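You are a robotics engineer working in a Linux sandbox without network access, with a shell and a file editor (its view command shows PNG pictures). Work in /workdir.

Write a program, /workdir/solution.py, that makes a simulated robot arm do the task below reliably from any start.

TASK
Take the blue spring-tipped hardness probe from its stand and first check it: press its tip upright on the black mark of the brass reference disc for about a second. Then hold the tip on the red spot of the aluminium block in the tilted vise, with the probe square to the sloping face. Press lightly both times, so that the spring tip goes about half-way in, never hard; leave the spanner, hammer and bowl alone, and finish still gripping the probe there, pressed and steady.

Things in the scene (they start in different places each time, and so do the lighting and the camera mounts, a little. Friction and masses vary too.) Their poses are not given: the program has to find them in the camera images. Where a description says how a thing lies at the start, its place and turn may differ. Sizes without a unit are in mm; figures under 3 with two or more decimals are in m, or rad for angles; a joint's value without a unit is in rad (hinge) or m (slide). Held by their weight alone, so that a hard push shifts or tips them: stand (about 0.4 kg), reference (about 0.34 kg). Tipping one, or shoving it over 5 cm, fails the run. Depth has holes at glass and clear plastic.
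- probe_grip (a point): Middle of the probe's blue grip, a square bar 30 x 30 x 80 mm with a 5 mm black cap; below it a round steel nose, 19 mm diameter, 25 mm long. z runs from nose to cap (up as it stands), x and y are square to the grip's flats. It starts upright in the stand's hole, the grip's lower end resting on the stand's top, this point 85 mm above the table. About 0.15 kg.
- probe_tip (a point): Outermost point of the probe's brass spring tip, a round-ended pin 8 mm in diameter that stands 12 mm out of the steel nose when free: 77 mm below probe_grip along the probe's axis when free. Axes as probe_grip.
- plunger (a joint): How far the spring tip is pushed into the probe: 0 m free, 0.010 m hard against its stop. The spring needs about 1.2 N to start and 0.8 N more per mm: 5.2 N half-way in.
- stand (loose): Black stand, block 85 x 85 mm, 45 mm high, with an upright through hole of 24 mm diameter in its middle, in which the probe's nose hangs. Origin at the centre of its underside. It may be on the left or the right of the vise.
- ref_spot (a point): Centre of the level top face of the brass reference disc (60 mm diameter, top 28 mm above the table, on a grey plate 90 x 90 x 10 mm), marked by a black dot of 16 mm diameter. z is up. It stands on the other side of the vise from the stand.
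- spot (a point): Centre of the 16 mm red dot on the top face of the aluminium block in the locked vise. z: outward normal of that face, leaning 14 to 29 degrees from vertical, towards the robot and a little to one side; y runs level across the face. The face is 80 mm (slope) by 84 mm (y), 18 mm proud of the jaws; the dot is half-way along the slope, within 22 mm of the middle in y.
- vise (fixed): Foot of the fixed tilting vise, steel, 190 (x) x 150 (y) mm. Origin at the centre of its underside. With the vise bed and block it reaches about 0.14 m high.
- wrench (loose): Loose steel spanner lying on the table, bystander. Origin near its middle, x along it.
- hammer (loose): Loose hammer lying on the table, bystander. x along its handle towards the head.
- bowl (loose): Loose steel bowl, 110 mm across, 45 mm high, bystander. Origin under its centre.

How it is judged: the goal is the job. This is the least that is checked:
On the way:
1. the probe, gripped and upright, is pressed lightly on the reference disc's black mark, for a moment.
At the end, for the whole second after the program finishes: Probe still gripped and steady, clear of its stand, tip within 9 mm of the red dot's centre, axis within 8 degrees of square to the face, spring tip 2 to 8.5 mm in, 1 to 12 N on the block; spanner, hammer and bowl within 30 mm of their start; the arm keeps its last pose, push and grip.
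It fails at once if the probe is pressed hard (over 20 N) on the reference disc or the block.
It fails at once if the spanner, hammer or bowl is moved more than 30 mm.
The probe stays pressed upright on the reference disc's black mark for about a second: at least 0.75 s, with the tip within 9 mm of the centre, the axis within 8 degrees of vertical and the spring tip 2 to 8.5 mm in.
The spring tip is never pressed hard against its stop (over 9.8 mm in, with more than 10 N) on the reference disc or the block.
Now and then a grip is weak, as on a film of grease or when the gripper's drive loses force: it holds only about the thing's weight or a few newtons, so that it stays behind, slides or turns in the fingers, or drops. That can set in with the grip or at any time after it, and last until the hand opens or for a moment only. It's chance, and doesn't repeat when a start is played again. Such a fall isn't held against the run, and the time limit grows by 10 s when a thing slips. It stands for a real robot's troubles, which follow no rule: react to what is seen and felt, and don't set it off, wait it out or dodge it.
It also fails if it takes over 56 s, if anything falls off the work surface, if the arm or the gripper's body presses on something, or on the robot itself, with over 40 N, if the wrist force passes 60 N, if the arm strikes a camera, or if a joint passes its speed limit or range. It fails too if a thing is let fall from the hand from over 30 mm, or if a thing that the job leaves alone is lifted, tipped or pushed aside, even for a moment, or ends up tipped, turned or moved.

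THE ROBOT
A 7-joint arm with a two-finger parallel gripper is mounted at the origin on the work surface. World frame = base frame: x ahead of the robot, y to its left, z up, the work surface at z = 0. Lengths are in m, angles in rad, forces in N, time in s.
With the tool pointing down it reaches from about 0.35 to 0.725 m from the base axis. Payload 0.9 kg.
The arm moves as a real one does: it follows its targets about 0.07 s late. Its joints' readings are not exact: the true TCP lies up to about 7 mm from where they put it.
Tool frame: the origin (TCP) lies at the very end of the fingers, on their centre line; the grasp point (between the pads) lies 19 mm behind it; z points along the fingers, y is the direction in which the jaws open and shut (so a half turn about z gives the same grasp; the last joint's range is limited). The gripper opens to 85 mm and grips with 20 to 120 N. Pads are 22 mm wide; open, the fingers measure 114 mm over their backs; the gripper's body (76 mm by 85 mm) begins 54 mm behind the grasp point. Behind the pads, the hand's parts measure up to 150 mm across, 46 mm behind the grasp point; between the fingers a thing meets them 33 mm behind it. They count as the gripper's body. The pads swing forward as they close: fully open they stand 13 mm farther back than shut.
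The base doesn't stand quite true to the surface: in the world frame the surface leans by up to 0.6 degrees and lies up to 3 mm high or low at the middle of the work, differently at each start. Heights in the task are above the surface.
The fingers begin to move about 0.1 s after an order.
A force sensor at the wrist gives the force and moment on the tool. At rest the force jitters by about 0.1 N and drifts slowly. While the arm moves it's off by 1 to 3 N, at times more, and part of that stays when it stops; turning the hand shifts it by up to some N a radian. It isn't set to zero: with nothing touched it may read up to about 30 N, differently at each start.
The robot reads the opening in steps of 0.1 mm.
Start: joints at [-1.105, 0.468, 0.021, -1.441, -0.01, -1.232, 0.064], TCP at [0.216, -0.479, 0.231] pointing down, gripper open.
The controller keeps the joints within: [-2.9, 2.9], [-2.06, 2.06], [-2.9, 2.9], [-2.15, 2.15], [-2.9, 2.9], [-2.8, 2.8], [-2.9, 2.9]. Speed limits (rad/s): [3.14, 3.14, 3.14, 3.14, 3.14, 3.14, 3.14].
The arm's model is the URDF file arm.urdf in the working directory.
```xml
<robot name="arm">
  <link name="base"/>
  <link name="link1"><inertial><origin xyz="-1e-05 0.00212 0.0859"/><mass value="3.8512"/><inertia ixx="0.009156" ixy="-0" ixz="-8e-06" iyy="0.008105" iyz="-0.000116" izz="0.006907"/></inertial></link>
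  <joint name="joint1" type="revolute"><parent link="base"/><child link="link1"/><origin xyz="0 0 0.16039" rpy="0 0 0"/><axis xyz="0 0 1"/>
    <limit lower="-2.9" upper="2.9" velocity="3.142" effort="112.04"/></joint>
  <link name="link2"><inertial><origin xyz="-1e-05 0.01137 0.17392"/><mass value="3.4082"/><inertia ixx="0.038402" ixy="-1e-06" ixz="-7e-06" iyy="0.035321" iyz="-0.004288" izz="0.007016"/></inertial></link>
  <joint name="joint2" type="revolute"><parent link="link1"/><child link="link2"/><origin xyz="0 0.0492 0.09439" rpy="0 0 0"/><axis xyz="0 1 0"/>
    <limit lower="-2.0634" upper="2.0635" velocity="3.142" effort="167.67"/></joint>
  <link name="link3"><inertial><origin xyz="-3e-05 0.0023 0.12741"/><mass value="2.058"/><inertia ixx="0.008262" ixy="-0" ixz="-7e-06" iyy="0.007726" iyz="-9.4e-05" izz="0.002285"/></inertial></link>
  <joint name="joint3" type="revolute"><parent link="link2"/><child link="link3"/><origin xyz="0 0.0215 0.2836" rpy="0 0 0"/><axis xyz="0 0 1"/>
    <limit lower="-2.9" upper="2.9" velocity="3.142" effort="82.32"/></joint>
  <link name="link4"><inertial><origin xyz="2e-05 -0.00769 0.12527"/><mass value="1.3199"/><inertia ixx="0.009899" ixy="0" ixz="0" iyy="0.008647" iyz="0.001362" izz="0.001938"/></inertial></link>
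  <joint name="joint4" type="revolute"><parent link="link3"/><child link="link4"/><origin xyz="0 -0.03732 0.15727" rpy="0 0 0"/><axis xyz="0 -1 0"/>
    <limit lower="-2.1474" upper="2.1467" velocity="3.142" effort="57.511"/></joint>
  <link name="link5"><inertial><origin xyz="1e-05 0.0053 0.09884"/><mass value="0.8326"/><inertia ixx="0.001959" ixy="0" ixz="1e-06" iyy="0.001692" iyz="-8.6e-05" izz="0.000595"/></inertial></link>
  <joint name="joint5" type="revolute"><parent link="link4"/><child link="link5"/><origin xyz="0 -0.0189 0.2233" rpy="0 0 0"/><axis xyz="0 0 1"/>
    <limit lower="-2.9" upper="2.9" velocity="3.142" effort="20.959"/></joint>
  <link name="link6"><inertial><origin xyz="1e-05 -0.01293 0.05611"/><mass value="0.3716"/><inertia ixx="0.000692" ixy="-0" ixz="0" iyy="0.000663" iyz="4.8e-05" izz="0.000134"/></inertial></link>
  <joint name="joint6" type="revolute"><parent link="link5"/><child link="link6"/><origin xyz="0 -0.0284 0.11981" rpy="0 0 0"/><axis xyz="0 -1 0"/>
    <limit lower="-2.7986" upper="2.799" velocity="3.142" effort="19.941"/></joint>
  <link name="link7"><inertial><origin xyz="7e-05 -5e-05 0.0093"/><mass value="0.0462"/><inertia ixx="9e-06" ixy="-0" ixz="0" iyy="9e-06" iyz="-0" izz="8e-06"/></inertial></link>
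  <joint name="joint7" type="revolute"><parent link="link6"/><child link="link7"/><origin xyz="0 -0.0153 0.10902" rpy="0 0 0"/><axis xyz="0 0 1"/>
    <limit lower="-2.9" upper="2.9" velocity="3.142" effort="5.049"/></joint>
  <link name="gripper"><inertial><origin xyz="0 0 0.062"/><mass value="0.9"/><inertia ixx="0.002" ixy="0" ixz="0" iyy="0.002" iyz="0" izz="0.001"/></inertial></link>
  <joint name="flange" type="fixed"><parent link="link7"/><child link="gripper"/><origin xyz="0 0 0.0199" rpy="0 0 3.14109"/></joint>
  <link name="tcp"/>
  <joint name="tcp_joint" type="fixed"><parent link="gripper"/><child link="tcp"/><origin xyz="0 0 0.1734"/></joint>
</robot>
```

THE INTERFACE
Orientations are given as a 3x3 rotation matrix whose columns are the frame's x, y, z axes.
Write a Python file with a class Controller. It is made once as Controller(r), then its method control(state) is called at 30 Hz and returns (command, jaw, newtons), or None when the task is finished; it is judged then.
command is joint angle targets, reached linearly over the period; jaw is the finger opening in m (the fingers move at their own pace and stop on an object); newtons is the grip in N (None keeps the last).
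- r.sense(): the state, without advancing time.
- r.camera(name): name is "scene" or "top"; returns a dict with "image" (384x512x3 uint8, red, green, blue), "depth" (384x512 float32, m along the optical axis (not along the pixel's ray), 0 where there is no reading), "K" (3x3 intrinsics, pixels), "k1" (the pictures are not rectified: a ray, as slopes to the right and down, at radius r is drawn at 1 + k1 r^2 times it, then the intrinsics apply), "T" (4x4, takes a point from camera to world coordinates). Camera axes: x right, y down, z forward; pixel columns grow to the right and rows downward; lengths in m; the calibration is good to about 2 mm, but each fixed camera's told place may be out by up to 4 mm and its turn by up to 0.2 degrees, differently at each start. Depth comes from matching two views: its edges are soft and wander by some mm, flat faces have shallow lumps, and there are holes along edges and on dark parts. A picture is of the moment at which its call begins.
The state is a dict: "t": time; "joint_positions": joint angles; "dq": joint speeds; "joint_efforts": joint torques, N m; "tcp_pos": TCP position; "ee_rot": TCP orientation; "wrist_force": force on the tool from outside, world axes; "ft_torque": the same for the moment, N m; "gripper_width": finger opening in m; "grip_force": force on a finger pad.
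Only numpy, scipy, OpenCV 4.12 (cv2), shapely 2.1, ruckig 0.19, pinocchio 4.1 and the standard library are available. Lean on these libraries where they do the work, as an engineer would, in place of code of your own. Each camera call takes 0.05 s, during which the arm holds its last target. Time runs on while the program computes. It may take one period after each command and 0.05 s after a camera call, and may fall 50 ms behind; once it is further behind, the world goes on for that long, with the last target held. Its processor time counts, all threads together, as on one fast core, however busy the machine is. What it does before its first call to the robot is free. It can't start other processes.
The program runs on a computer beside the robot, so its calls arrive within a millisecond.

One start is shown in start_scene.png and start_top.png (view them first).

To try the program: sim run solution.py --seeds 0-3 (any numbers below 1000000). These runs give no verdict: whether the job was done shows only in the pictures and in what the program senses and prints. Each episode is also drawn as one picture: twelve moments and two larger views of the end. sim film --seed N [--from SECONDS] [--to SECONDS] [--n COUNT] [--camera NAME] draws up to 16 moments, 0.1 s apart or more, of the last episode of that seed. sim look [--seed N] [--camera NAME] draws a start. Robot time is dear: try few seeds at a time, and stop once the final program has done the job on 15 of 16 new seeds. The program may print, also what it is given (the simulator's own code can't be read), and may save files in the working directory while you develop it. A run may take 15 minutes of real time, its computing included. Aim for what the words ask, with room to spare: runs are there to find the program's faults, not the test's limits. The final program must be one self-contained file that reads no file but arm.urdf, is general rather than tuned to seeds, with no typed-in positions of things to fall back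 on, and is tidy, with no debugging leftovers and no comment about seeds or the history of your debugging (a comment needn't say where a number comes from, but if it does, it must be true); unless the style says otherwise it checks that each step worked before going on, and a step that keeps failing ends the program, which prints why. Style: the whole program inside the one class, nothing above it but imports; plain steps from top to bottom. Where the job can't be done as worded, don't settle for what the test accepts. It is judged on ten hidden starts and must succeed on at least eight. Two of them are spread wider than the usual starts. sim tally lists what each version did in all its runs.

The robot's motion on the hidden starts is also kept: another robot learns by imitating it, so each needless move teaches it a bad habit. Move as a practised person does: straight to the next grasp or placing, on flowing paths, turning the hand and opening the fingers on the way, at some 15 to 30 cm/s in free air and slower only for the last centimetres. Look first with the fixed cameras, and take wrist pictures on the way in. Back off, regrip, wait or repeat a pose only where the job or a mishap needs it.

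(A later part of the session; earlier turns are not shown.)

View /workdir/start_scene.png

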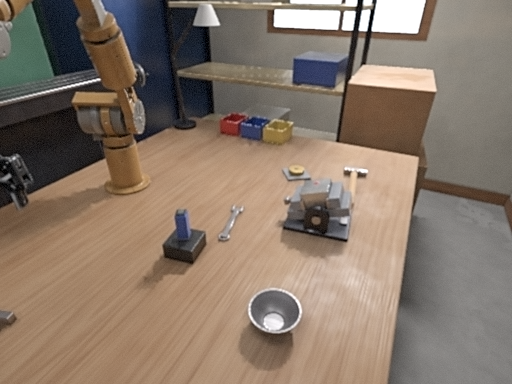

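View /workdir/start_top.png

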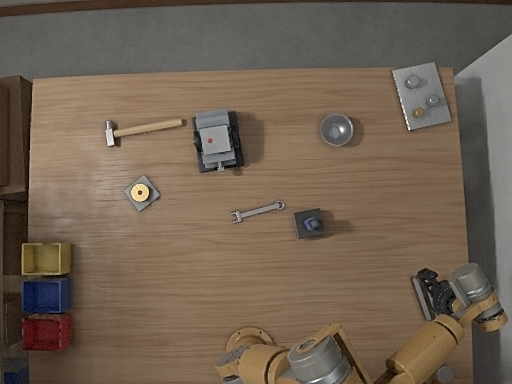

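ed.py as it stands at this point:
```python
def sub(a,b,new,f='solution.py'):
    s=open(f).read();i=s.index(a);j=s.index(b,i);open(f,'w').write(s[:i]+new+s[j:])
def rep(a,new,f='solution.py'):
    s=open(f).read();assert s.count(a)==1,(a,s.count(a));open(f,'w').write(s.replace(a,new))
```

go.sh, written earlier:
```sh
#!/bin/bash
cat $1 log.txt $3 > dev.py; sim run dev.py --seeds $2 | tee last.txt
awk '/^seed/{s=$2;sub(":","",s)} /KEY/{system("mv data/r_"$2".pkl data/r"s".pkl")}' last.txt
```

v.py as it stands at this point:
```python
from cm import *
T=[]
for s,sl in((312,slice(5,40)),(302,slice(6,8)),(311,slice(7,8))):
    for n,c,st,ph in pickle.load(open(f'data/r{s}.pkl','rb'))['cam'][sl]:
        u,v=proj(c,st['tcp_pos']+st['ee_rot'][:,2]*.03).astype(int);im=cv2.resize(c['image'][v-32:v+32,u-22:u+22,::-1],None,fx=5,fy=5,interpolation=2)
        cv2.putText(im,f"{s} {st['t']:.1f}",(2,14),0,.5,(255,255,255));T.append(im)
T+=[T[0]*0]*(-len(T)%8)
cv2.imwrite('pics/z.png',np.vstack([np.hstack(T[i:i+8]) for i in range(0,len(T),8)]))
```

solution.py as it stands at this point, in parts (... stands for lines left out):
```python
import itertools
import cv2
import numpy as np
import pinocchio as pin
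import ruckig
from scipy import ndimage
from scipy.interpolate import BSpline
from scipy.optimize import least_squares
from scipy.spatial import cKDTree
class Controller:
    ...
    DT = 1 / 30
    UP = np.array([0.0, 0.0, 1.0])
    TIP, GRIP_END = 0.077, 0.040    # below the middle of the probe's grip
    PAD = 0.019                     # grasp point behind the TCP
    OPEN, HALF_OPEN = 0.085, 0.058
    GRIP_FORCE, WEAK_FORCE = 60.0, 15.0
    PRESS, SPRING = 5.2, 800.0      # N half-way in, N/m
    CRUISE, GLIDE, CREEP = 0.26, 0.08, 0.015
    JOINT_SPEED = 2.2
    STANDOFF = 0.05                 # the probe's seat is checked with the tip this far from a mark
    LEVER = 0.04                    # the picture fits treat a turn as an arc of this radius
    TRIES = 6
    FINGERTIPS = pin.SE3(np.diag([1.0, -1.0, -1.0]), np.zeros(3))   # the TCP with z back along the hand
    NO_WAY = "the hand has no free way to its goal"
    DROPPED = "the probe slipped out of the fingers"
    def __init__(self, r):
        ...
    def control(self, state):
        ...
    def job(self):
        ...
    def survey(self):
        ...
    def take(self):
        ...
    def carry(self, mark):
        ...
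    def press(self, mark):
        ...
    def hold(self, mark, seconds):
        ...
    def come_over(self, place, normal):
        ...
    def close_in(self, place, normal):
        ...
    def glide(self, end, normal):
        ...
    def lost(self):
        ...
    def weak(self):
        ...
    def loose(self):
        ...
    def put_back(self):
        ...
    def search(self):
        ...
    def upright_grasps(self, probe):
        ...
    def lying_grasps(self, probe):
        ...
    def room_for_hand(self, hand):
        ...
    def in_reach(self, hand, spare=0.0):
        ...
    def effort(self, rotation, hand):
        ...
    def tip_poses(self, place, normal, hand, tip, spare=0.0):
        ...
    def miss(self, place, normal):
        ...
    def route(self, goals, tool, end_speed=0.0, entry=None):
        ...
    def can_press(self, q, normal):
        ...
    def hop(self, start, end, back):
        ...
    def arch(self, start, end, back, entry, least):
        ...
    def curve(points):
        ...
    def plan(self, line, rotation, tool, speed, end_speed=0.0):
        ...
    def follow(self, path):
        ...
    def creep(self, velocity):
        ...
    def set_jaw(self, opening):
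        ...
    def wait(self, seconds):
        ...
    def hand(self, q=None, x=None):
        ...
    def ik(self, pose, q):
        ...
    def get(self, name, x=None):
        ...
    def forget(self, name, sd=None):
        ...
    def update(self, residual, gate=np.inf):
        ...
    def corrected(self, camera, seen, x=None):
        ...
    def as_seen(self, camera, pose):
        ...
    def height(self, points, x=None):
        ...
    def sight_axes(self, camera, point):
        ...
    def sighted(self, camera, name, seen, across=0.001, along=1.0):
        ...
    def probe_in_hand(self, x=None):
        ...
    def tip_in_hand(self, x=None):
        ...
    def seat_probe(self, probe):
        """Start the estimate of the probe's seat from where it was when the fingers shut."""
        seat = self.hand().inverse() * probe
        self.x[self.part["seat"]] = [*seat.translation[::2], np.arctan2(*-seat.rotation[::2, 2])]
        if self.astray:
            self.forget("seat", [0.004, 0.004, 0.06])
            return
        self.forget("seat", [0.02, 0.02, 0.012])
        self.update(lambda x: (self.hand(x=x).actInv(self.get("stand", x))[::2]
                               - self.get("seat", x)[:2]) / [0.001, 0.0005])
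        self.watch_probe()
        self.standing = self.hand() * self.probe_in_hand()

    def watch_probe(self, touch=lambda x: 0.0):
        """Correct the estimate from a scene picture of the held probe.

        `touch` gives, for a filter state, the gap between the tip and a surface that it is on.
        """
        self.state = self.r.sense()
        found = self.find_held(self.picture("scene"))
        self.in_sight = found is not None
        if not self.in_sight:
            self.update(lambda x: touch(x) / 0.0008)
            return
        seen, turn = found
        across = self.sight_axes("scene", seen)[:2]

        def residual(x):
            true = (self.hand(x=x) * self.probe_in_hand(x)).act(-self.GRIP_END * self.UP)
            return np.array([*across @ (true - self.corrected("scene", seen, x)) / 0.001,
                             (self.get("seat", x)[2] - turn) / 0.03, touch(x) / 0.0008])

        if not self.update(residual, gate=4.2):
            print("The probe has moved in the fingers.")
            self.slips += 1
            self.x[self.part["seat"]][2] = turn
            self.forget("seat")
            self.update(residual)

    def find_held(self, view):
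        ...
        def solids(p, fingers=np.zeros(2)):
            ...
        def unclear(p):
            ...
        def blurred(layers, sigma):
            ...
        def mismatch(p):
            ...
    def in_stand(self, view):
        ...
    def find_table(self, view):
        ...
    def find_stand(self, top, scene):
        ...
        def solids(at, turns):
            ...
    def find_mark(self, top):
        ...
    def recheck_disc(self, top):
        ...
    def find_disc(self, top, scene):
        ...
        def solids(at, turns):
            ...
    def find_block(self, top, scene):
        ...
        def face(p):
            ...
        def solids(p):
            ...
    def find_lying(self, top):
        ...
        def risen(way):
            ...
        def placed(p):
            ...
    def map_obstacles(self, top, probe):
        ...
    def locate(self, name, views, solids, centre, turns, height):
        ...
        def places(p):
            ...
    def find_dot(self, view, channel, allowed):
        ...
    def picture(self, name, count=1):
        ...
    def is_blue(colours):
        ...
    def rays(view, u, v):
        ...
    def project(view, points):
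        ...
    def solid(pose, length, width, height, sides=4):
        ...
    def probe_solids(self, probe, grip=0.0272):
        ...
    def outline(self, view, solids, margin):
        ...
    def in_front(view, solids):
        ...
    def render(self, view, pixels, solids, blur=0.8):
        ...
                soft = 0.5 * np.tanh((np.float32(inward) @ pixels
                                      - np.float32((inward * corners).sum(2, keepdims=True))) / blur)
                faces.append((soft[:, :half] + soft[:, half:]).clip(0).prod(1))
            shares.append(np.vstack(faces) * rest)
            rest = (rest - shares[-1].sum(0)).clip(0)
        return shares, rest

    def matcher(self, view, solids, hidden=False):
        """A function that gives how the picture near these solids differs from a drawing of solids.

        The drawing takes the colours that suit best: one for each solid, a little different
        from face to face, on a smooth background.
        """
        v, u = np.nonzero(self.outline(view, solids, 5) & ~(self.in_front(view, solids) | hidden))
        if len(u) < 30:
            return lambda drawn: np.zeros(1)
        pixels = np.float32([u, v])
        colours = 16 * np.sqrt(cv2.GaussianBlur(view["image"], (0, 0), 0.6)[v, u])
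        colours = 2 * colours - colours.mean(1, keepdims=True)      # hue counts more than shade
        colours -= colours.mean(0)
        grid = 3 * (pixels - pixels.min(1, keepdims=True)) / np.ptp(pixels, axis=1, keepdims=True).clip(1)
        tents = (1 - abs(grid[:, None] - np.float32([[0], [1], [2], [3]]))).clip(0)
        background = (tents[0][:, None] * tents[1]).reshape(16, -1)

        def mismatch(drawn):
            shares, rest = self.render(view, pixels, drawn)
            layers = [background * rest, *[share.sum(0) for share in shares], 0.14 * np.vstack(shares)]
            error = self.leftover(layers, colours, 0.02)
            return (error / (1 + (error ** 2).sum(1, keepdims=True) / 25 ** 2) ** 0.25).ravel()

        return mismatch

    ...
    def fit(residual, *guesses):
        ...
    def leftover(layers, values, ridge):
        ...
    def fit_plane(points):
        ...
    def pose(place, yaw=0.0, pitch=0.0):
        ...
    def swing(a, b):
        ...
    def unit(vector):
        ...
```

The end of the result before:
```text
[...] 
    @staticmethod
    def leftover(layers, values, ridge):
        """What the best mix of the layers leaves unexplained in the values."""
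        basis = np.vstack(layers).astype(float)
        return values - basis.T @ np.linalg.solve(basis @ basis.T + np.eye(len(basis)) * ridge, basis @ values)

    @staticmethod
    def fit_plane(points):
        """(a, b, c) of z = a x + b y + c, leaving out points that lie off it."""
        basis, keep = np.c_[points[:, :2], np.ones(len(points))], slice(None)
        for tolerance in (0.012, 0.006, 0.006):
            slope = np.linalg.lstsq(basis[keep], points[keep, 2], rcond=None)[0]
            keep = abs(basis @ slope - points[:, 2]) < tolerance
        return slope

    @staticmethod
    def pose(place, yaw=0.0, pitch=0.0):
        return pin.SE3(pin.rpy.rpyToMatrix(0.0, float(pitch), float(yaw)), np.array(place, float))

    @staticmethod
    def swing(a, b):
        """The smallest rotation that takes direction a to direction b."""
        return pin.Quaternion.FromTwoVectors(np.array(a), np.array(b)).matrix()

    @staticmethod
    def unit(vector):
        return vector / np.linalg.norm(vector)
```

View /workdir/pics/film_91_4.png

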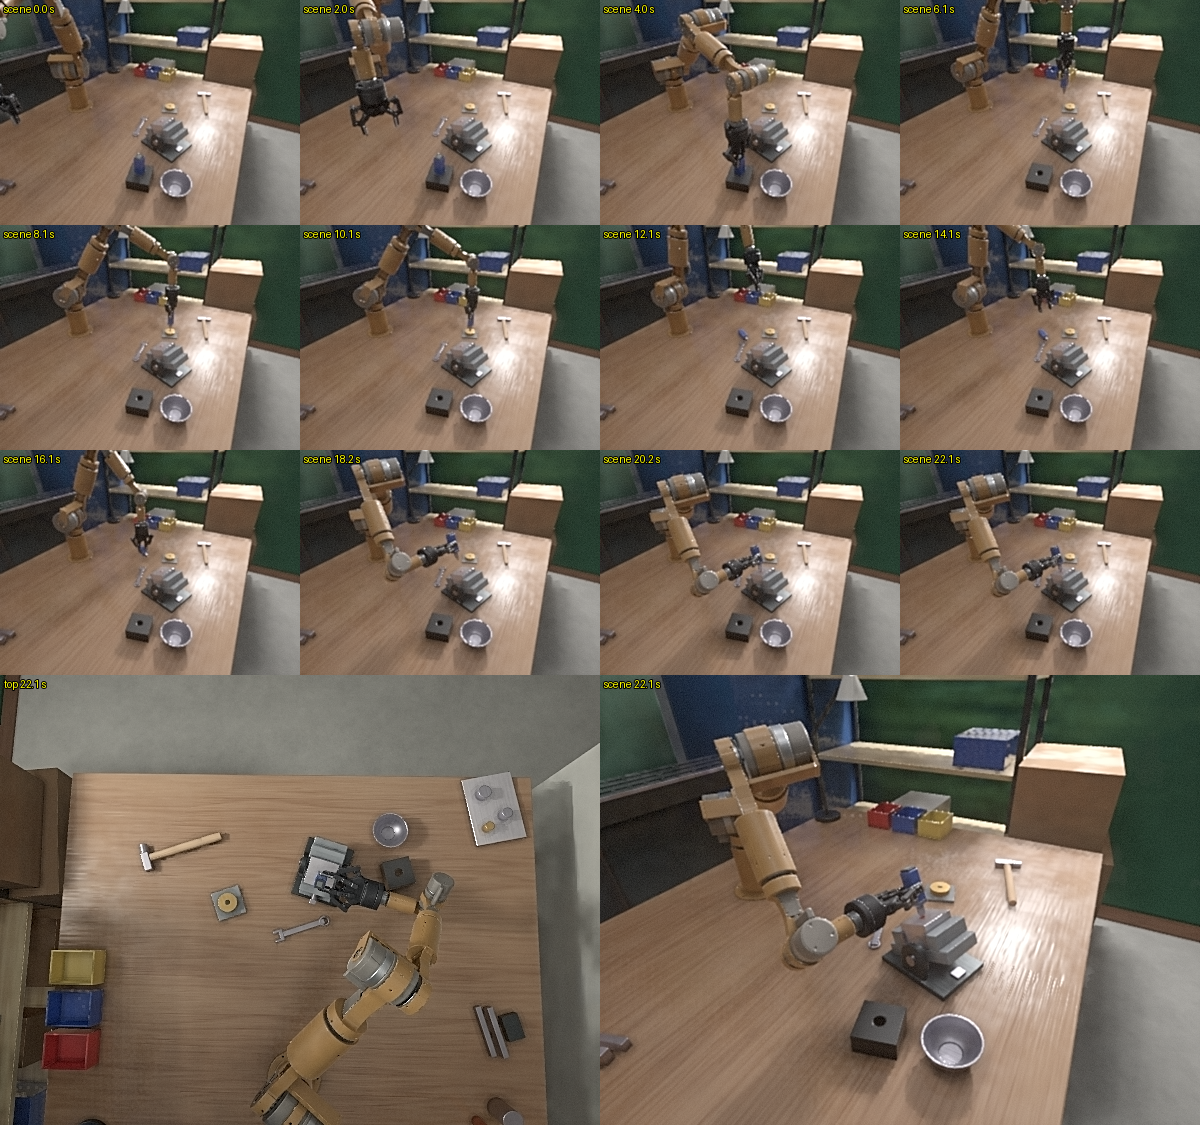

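```bash
cd /workdir; python - <<'E'
from ed import *
rep('def matcher(self, view, solids, hidden=False)','def matcher(self, view, solids)')
rep('~(self.in_front(view, solids) | hidden))','~self.in_front(view, solids))')
rep('[0.004, 0.004, 0.06]','[0.004, 0.004, 0.03]')
rep('''        across = self.sight_axes("scene", seen)[:2]
''','''        across = self.sight_axes("scene", seen)[:2]
        turn_sd = 0.035 + 0.05 * abs(turn)      # the fingers hide more of a slanted probe
''')
rep('- turn) / 0.03,','- turn) / turn_sd,')
E
md5sum solution.py; for r in 400-407 408-415; do ./go.sh solution.py $r tr.txt | grep -v -e drawn -e KEY -e printed -e 'look .*[0-9]  $' | sed 's/(forces smoothed.*limit)//;s/corr.* w / w /'; done
```

```text
4419c4f50d89e906cb7b7920ad6e9bbc  solution.py
seed 400: ran (16.94 s, 0.44 s of it while the program computed)
  peaks : {'wrist_N': 7.0, 'joint_speed': 0.27}
    10.6 touch  w 29.2 g 60 disc off 0.5 lean 0.1 F 4.9 
    15.4 touch  w 29.2 g 60 block off 1.0 lean 0.1 F 5.3 
    Done: the probe is checked and pressed on the red spot.
seed 401: ran (15.1 s, 0.37 s of it while the program computed)
  peaks : {'wrist_N': 10.97, 'joint_speed': 0.33}
    8.8 touch  w 29.4 g 59 disc off 1.0 lean 0.2 F 5.3 
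    13.6 touch  w 29.4 g 59 block off 0.5 lean 0.1 F 5.4 
    Done: the probe is checked and pressed on the red spot.
seed 402: ran (15.19 s, 0.36 s of it while the program computed)
  peaks : {'wrist_N': 14.69, 'joint_speed': 0.31}
    9.0 touch  w 30.0 g 58 disc off 0.3 lean 0.0 F 5.2 
    13.6 touch  w 30.0 g 58 block off 0.3 lean 0.0 F 5.1 
    Done: the probe is checked and pressed on the red spot.
seed 403: ran (15.22 s, 0.36 s of it while the program computed)
  peaks : {'wrist_N': 7.97, 'joint_speed': 0.25}
    8.7 touch  w 29.2 g 60 disc off 1.1 lean 0.1 F 5.3 
    13.7 touch  w 29.2 g 60 block off 0.5 lean 0.1 F 5.1 
    Done: the probe is checked and pressed on the red spot.
seed 404: ran (15.82 s, 0.42 s of it while the program computed)
  peaks : {'wrist_N': 11.07, 'joint_speed': 0.57}
    8.8 touch  w 29.3 g 60 disc off 2.2 lean 0.1 F 5.3 
    14.3 touch  w 29.3 g 60 block off 0.6 lean 0.1 F 5.3 
    Done: the probe is checked and pressed on the red spot.
seed 405: ran (18.27 s, 0.41 s of it while the program computed)
  peaks : {'wrist_N': 7.96, 'joint_speed': 0.25}
    11.5 touch  w 29.3 g 60 disc off 1.0 lean 0.1 F 5.1 
    16.7 touch  w 29.3 g 60 block off 0.8 lean 0.1 F 5.1 
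    Done: the probe is checked and pressed on the red spot.
seed 406: ran (16.57 s, 0.4 s of it while the program computed)
  peaks : {'wrist_N': 11.48, 'joint_speed': 0.3}
    10.2 touch  w 29.7 g 59 disc off 2.3 lean 0.2 F 5.4 
    15.0 touch  w 29.7 g 59 block off 0.4 lean 0.1 F 5.3 
    Done: the probe is checked and pressed on the red spot.
seed 407: ran (16.77 s, 0.43 s of it while the program computed)
  peaks : {'wrist_N': 13.98, 'joint_speed': 0.29}
    9.7 touch  w 33.2 g 56 disc off 2.5 lean 0.1 F 5.5 
    15.2 touch  w 33.2 g 55 block off 1.4 lean 0.1 F 5.3 
    Done: the probe is checked and pressed on the red spot.
8 run
seed 408: ran (17.08 s, 0.45 s of it while the program computed)
  peaks : {'wrist_N': 8.78, 'joint_speed': 0.19}
    10.5 touch  w 29.0 g 61 disc off 0.8 lean 0.0 F 5.4 
    15.5 touch  w 29.0 g 61 block off 0.4 lean 0.1 F 5.3 
    Done: the probe is checked and pressed on the red spot.
seed 409: ran (16.83 s, 0.37 s of it while the program computed)
  peaks : {'wrist_N': 7.29, 'joint_speed': 0.26}
    10.5 touch  w 29.0 g 61 disc off 0.5 lean 0.1 F 5.1 
    15.3 touch  w 29.0 g 61 block off 0.5 lean 0.0 F 5.4 
    Done: the probe is checked and pressed on the red spot.
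seed 410: ran (16.01 s, 0.41 s of it while the program computed)
  peaks : {'wrist_N': 11.12, 'joint_speed': 0.35}
    9.5 touch  w 29.2 g 61 disc off 0.9 lean 0.0 F 5.4 
    14.5 touch  w 29.2 g 61 block off 0.7 lean 0.1 F 5.3 
    Done: the probe is checked and pressed on the red spot.
seed 411: ran (15.9 s, 0.4 s of it while the program computed)
  peaks : {'wrist_N': 8.18, 'joint_speed': 0.33}
    8.9 touch  w 29.2 g 60 disc off 3.3 lean 0.3 F 5.1 
    14.3 touch  w 29.2 g 60 block off 0.4 lean 0.1 F 5.4 
    Done: the probe is checked and pressed on the red spot.
seed 412: ran (15.36 s, 0.49 s of it while the program computed)
  peaks : {'wrist_N': 7.5, 'joint_speed': 0.41}
    8.9 touch  w 29.2 g 60 disc off 1.4 lean 0.2 F 5.3 
    13.8 touch  w 29.2 g 60 block off 0.8 lean 0.1 F 5.0 
    Done: the probe is checked and pressed on the red spot.
seed 413: ran (17.16 s, 0.38 s of it while the program computed)
  peaks : {'wrist_N': 13.22, 'joint_speed': 0.42}
    10.2 touch  w 30.8 g 58 disc off 0.7 lean 0.1 F 5.3 
    13.5 look   w 30.8 g 57  UNSEEN
    15.6 touch  w 30.8 g 58 block off 1.3 lean 0.0 F 5.3 
    Done: the probe is checked and pressed on the red spot.
seed 414: ran (16.2 s, 0.48 s of it while the program computed)
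  peaks : {'wrist_N': 6.89, 'joint_speed': 0.22}
    7.2 look   w 29.2 g 60  UNSEEN
    9.5 touch  w 29.2 g 61 disc off 0.1 lean 0.1 F 5.4 
    14.7 touch  w 29.2 g 60 block off 0.3 lean 0.0 F 5.4 
    Done: the probe is checked and pressed on the red spot.
seed 415: ran (17.05 s, 0.42 s of it while the program computed)
  peaks : {'wrist_N': 11.78, 'joint_speed': 0.24}
    10.6 touch  w 30.5 g 58 disc off 1.4 lean 0.2 F 5.4 
    15.5 touch  w 30.5 g 58 block off 0.9 lean 0.1 F 5.3 
    Done: the probe is checked and pressed on the red spot.
8 run
```

```bash
cd /workdir; cat > v.py <<'E'
exec(open('y.py').read().split('T=[]')[0])
T=[];H=[];V=[]
for s in range(400,416):
    L=pickle.load(open(f'data/r{s}.pkl','rb'));c=Controller(R(L));c.survey();first=L['cam'][3][1];row=[]
    for m,x in zip(('disc','block'),(L['cam'][[i for i,x in enumerate(L['cam']) if np.linalg.norm((x[2]['tcp_pos']-c.get('disc'))[:2])<.03][-1]],L['cam'][-1])):
        u,v=c.project(first,c.as_seen('scene',c.pose(c.get(m))).translation).round().astype(int)
        row+=[cv2.resize(k['image'][v-24:v+10,u-10:u+11,::-1],None,fx=6,fy=6,interpolation=2) for k in(first,x[1])]
    T.append(np.pad(np.hstack(row),((0,6),(0,8),(0,0))))
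    S=L['st'];i=[k for k,x in enumerate(S) if x[2]=='hold'][0];j=[k for k,x in enumerate(S) if x[2]=='press/creep'][0];f=np.array([x[0]['wrist_force'][2] for x in S]);f-=np.median(f[j:j+8]);ok=(f>2.8)&(f<8);a=b=i
    while ok[a]:a-=1
    while ok[b]:b+=1
    H.append(S[b-1][0]['t']-S[a+1][0]['t'])
print('disc press s',np.round(H,2))
cv2.imwrite('pics/z.png',np.vstack([np.hstack(T[i:i+4]) for i in range(0,16,4)]))
E
python v.py; sim run solution.py --seeds 416; sim tally | tail -8
```

View /workdir/pics/z.png

```text
disc press s [1.52 1.48 1.52 1.48 1.58 1.48 1.55 1.52 1.52 1.52 1.62 1.52 1.58 1.52 1.52 1.55]
seed 416: ran (20.17 s, 0.37 s of it while the program computed)
  peaks (forces smoothed over 0.04 s; joint_speed as a share of its limit): {'wrist_N': 8.16, 'joint_speed': 0.22}
  printed:
    5.8 s, disc: the grip went weak.
    Done: the probe is checked and pressed on the red spot.
seed 416 drawn, picture: /workdir/pics/film_110_416.png
1 run
version 7, dev.py: 1 runs, on seeds 102; peak wrist force 21 N, highest fall 0 mm, largest shift of a thing to be left alone 0 mm
version 8, dev.py: 1 runs, on seeds 5; peak wrist force 19 N, highest fall 148 mm, largest shift of a thing to be left alone 0 mm
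version 9, dev.py: 16 runs, on seeds 300-315; peak wrist force 25 N, highest fall 0 mm, largest shift of a thing to be left alone 0 mm
version 10, dev.py: 1 runs, on seeds 312; peak wrist force 11 N, highest fall 0 mm, largest shift of a thing to be left alone 0 mm
version 11, dev.py: 6 runs, on seeds 0-5; peak wrist force 29 N, highest fall 154 mm, largest shift of a thing to be left alone 11 mm
version 12, dev.py: 2 runs, on seeds 1-2; peak wrist force 14 N, highest fall 91 mm, largest shift of a thing to be left alone 0 mm
version 13, dev.py: 16 runs, on seeds 400-415; peak wrist force 15 N, highest fall 0 mm, largest shift of a thing to be left alone 0 mm
version 14, solution.py as it stands: 1 runs, on seeds 416; peak wrist force 8 N, highest fall 0 mm, largest shift of a thing to be left alone 0 mm
```

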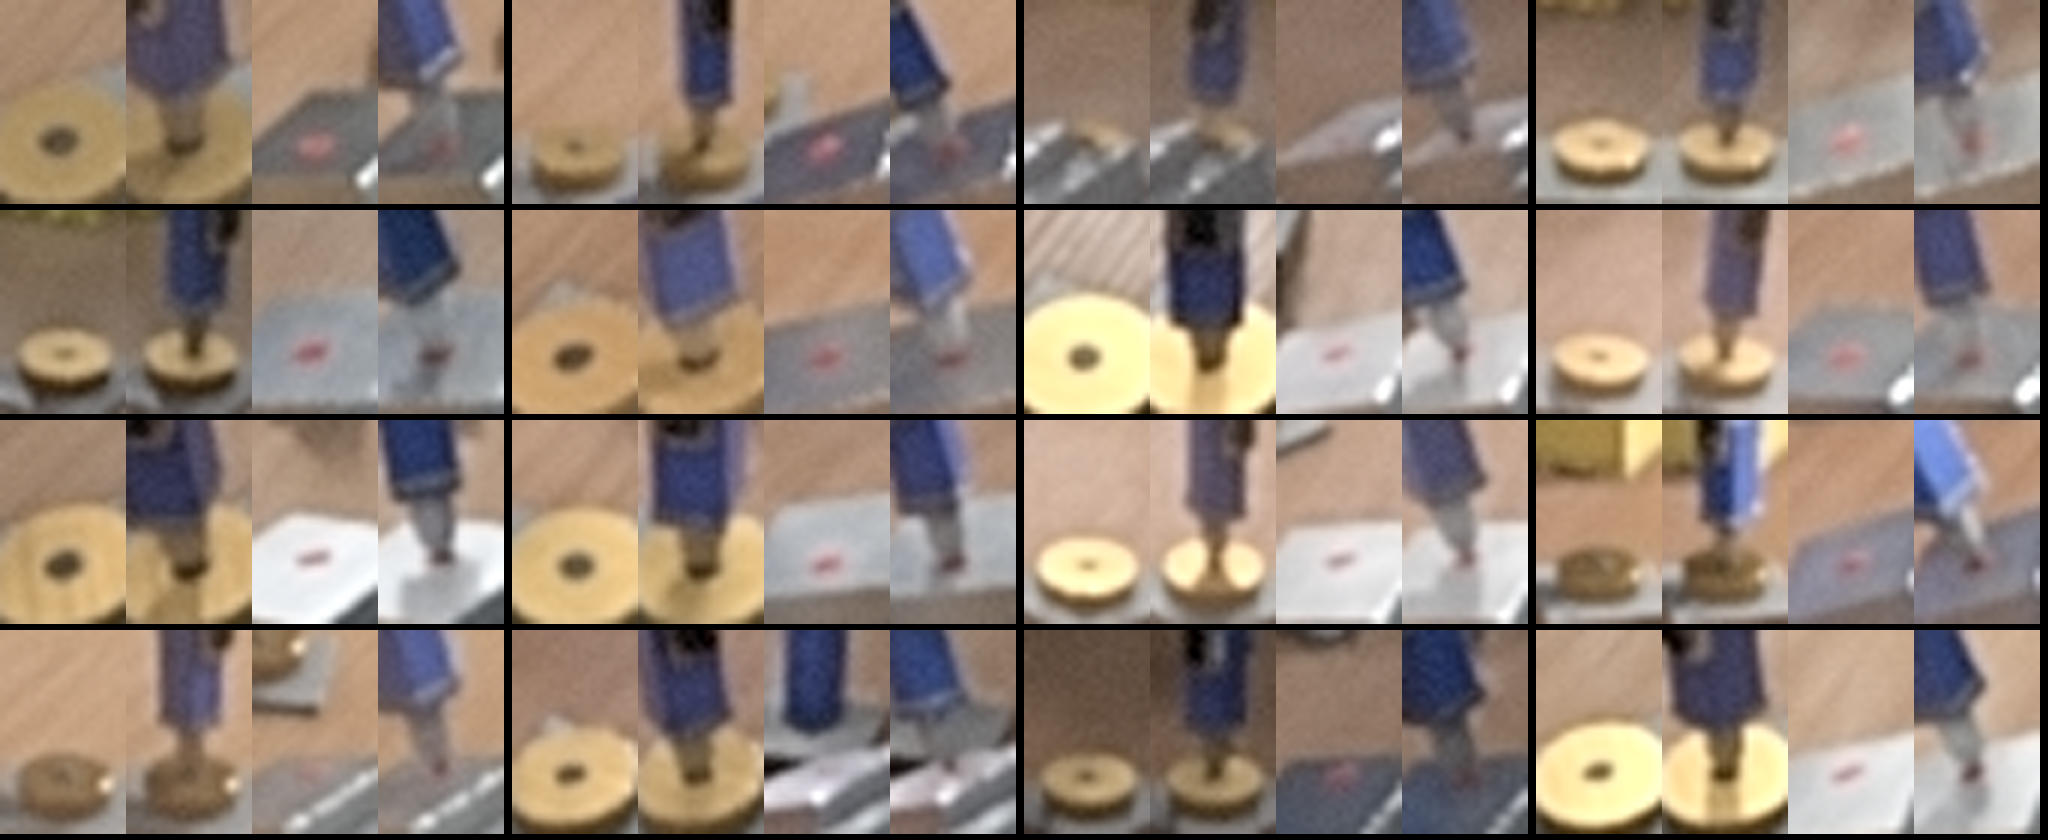

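View /workdir/pics/film_110_416.png

```bash
cd /workdir; mkdir -p scratch; for f in *.py *.txt *.sh; do [ $f = solution.py ] || mv $f scratch/; done; md5sum solution.py; grep -n -i -e seed -e debug -e 'open(' solution.py; ls
```

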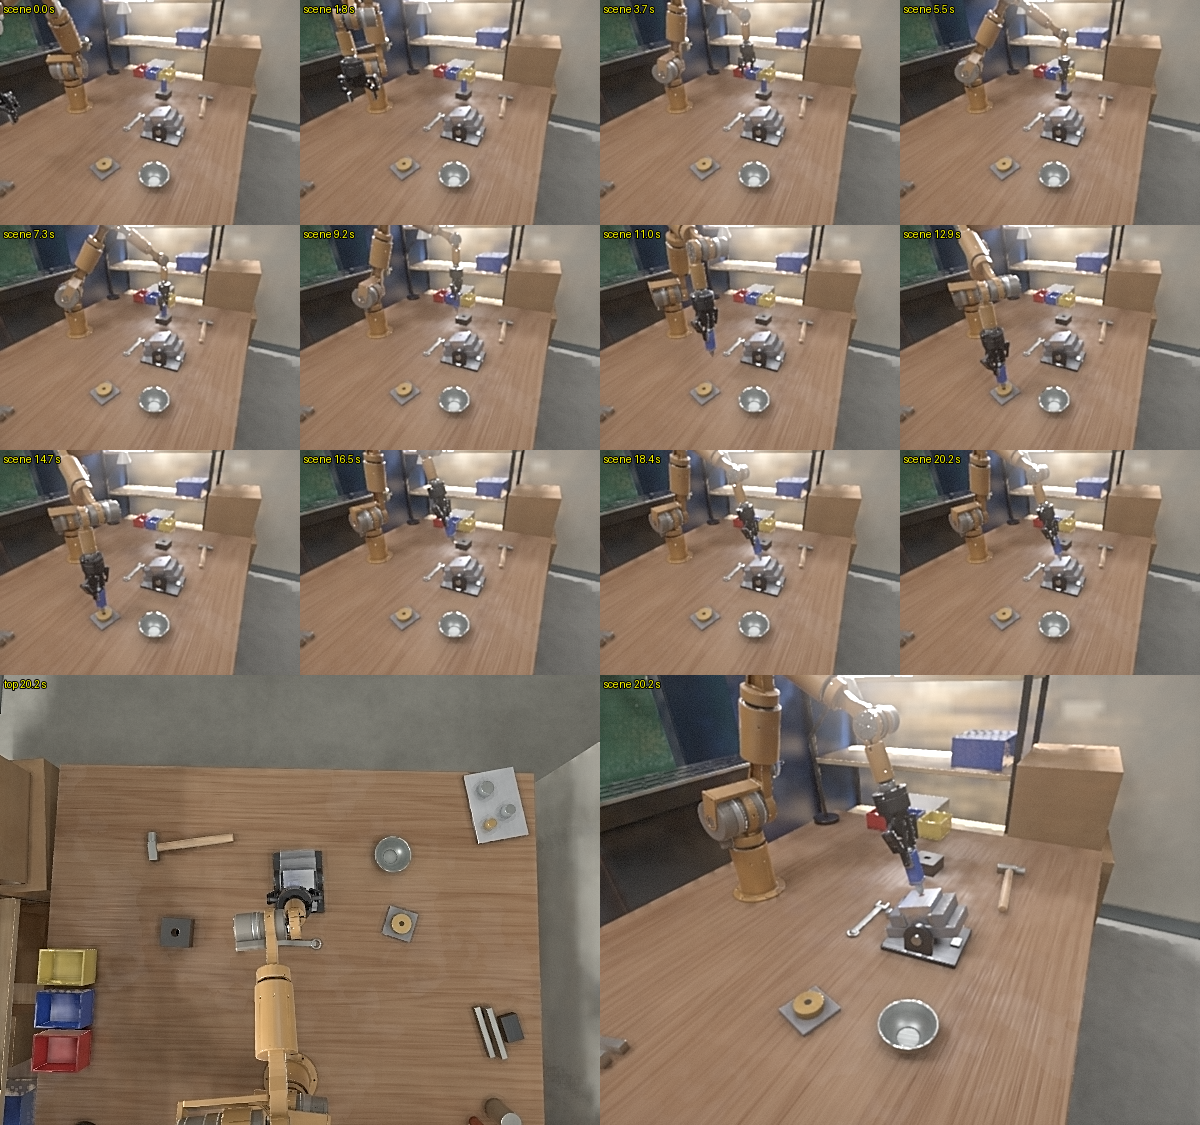

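```text
4419c4f50d89e906cb7b7920ad6e9bbc  solution.py
arm.urdf
data
pics
scratch
solution.py
start_scene.png
start_top.png
```

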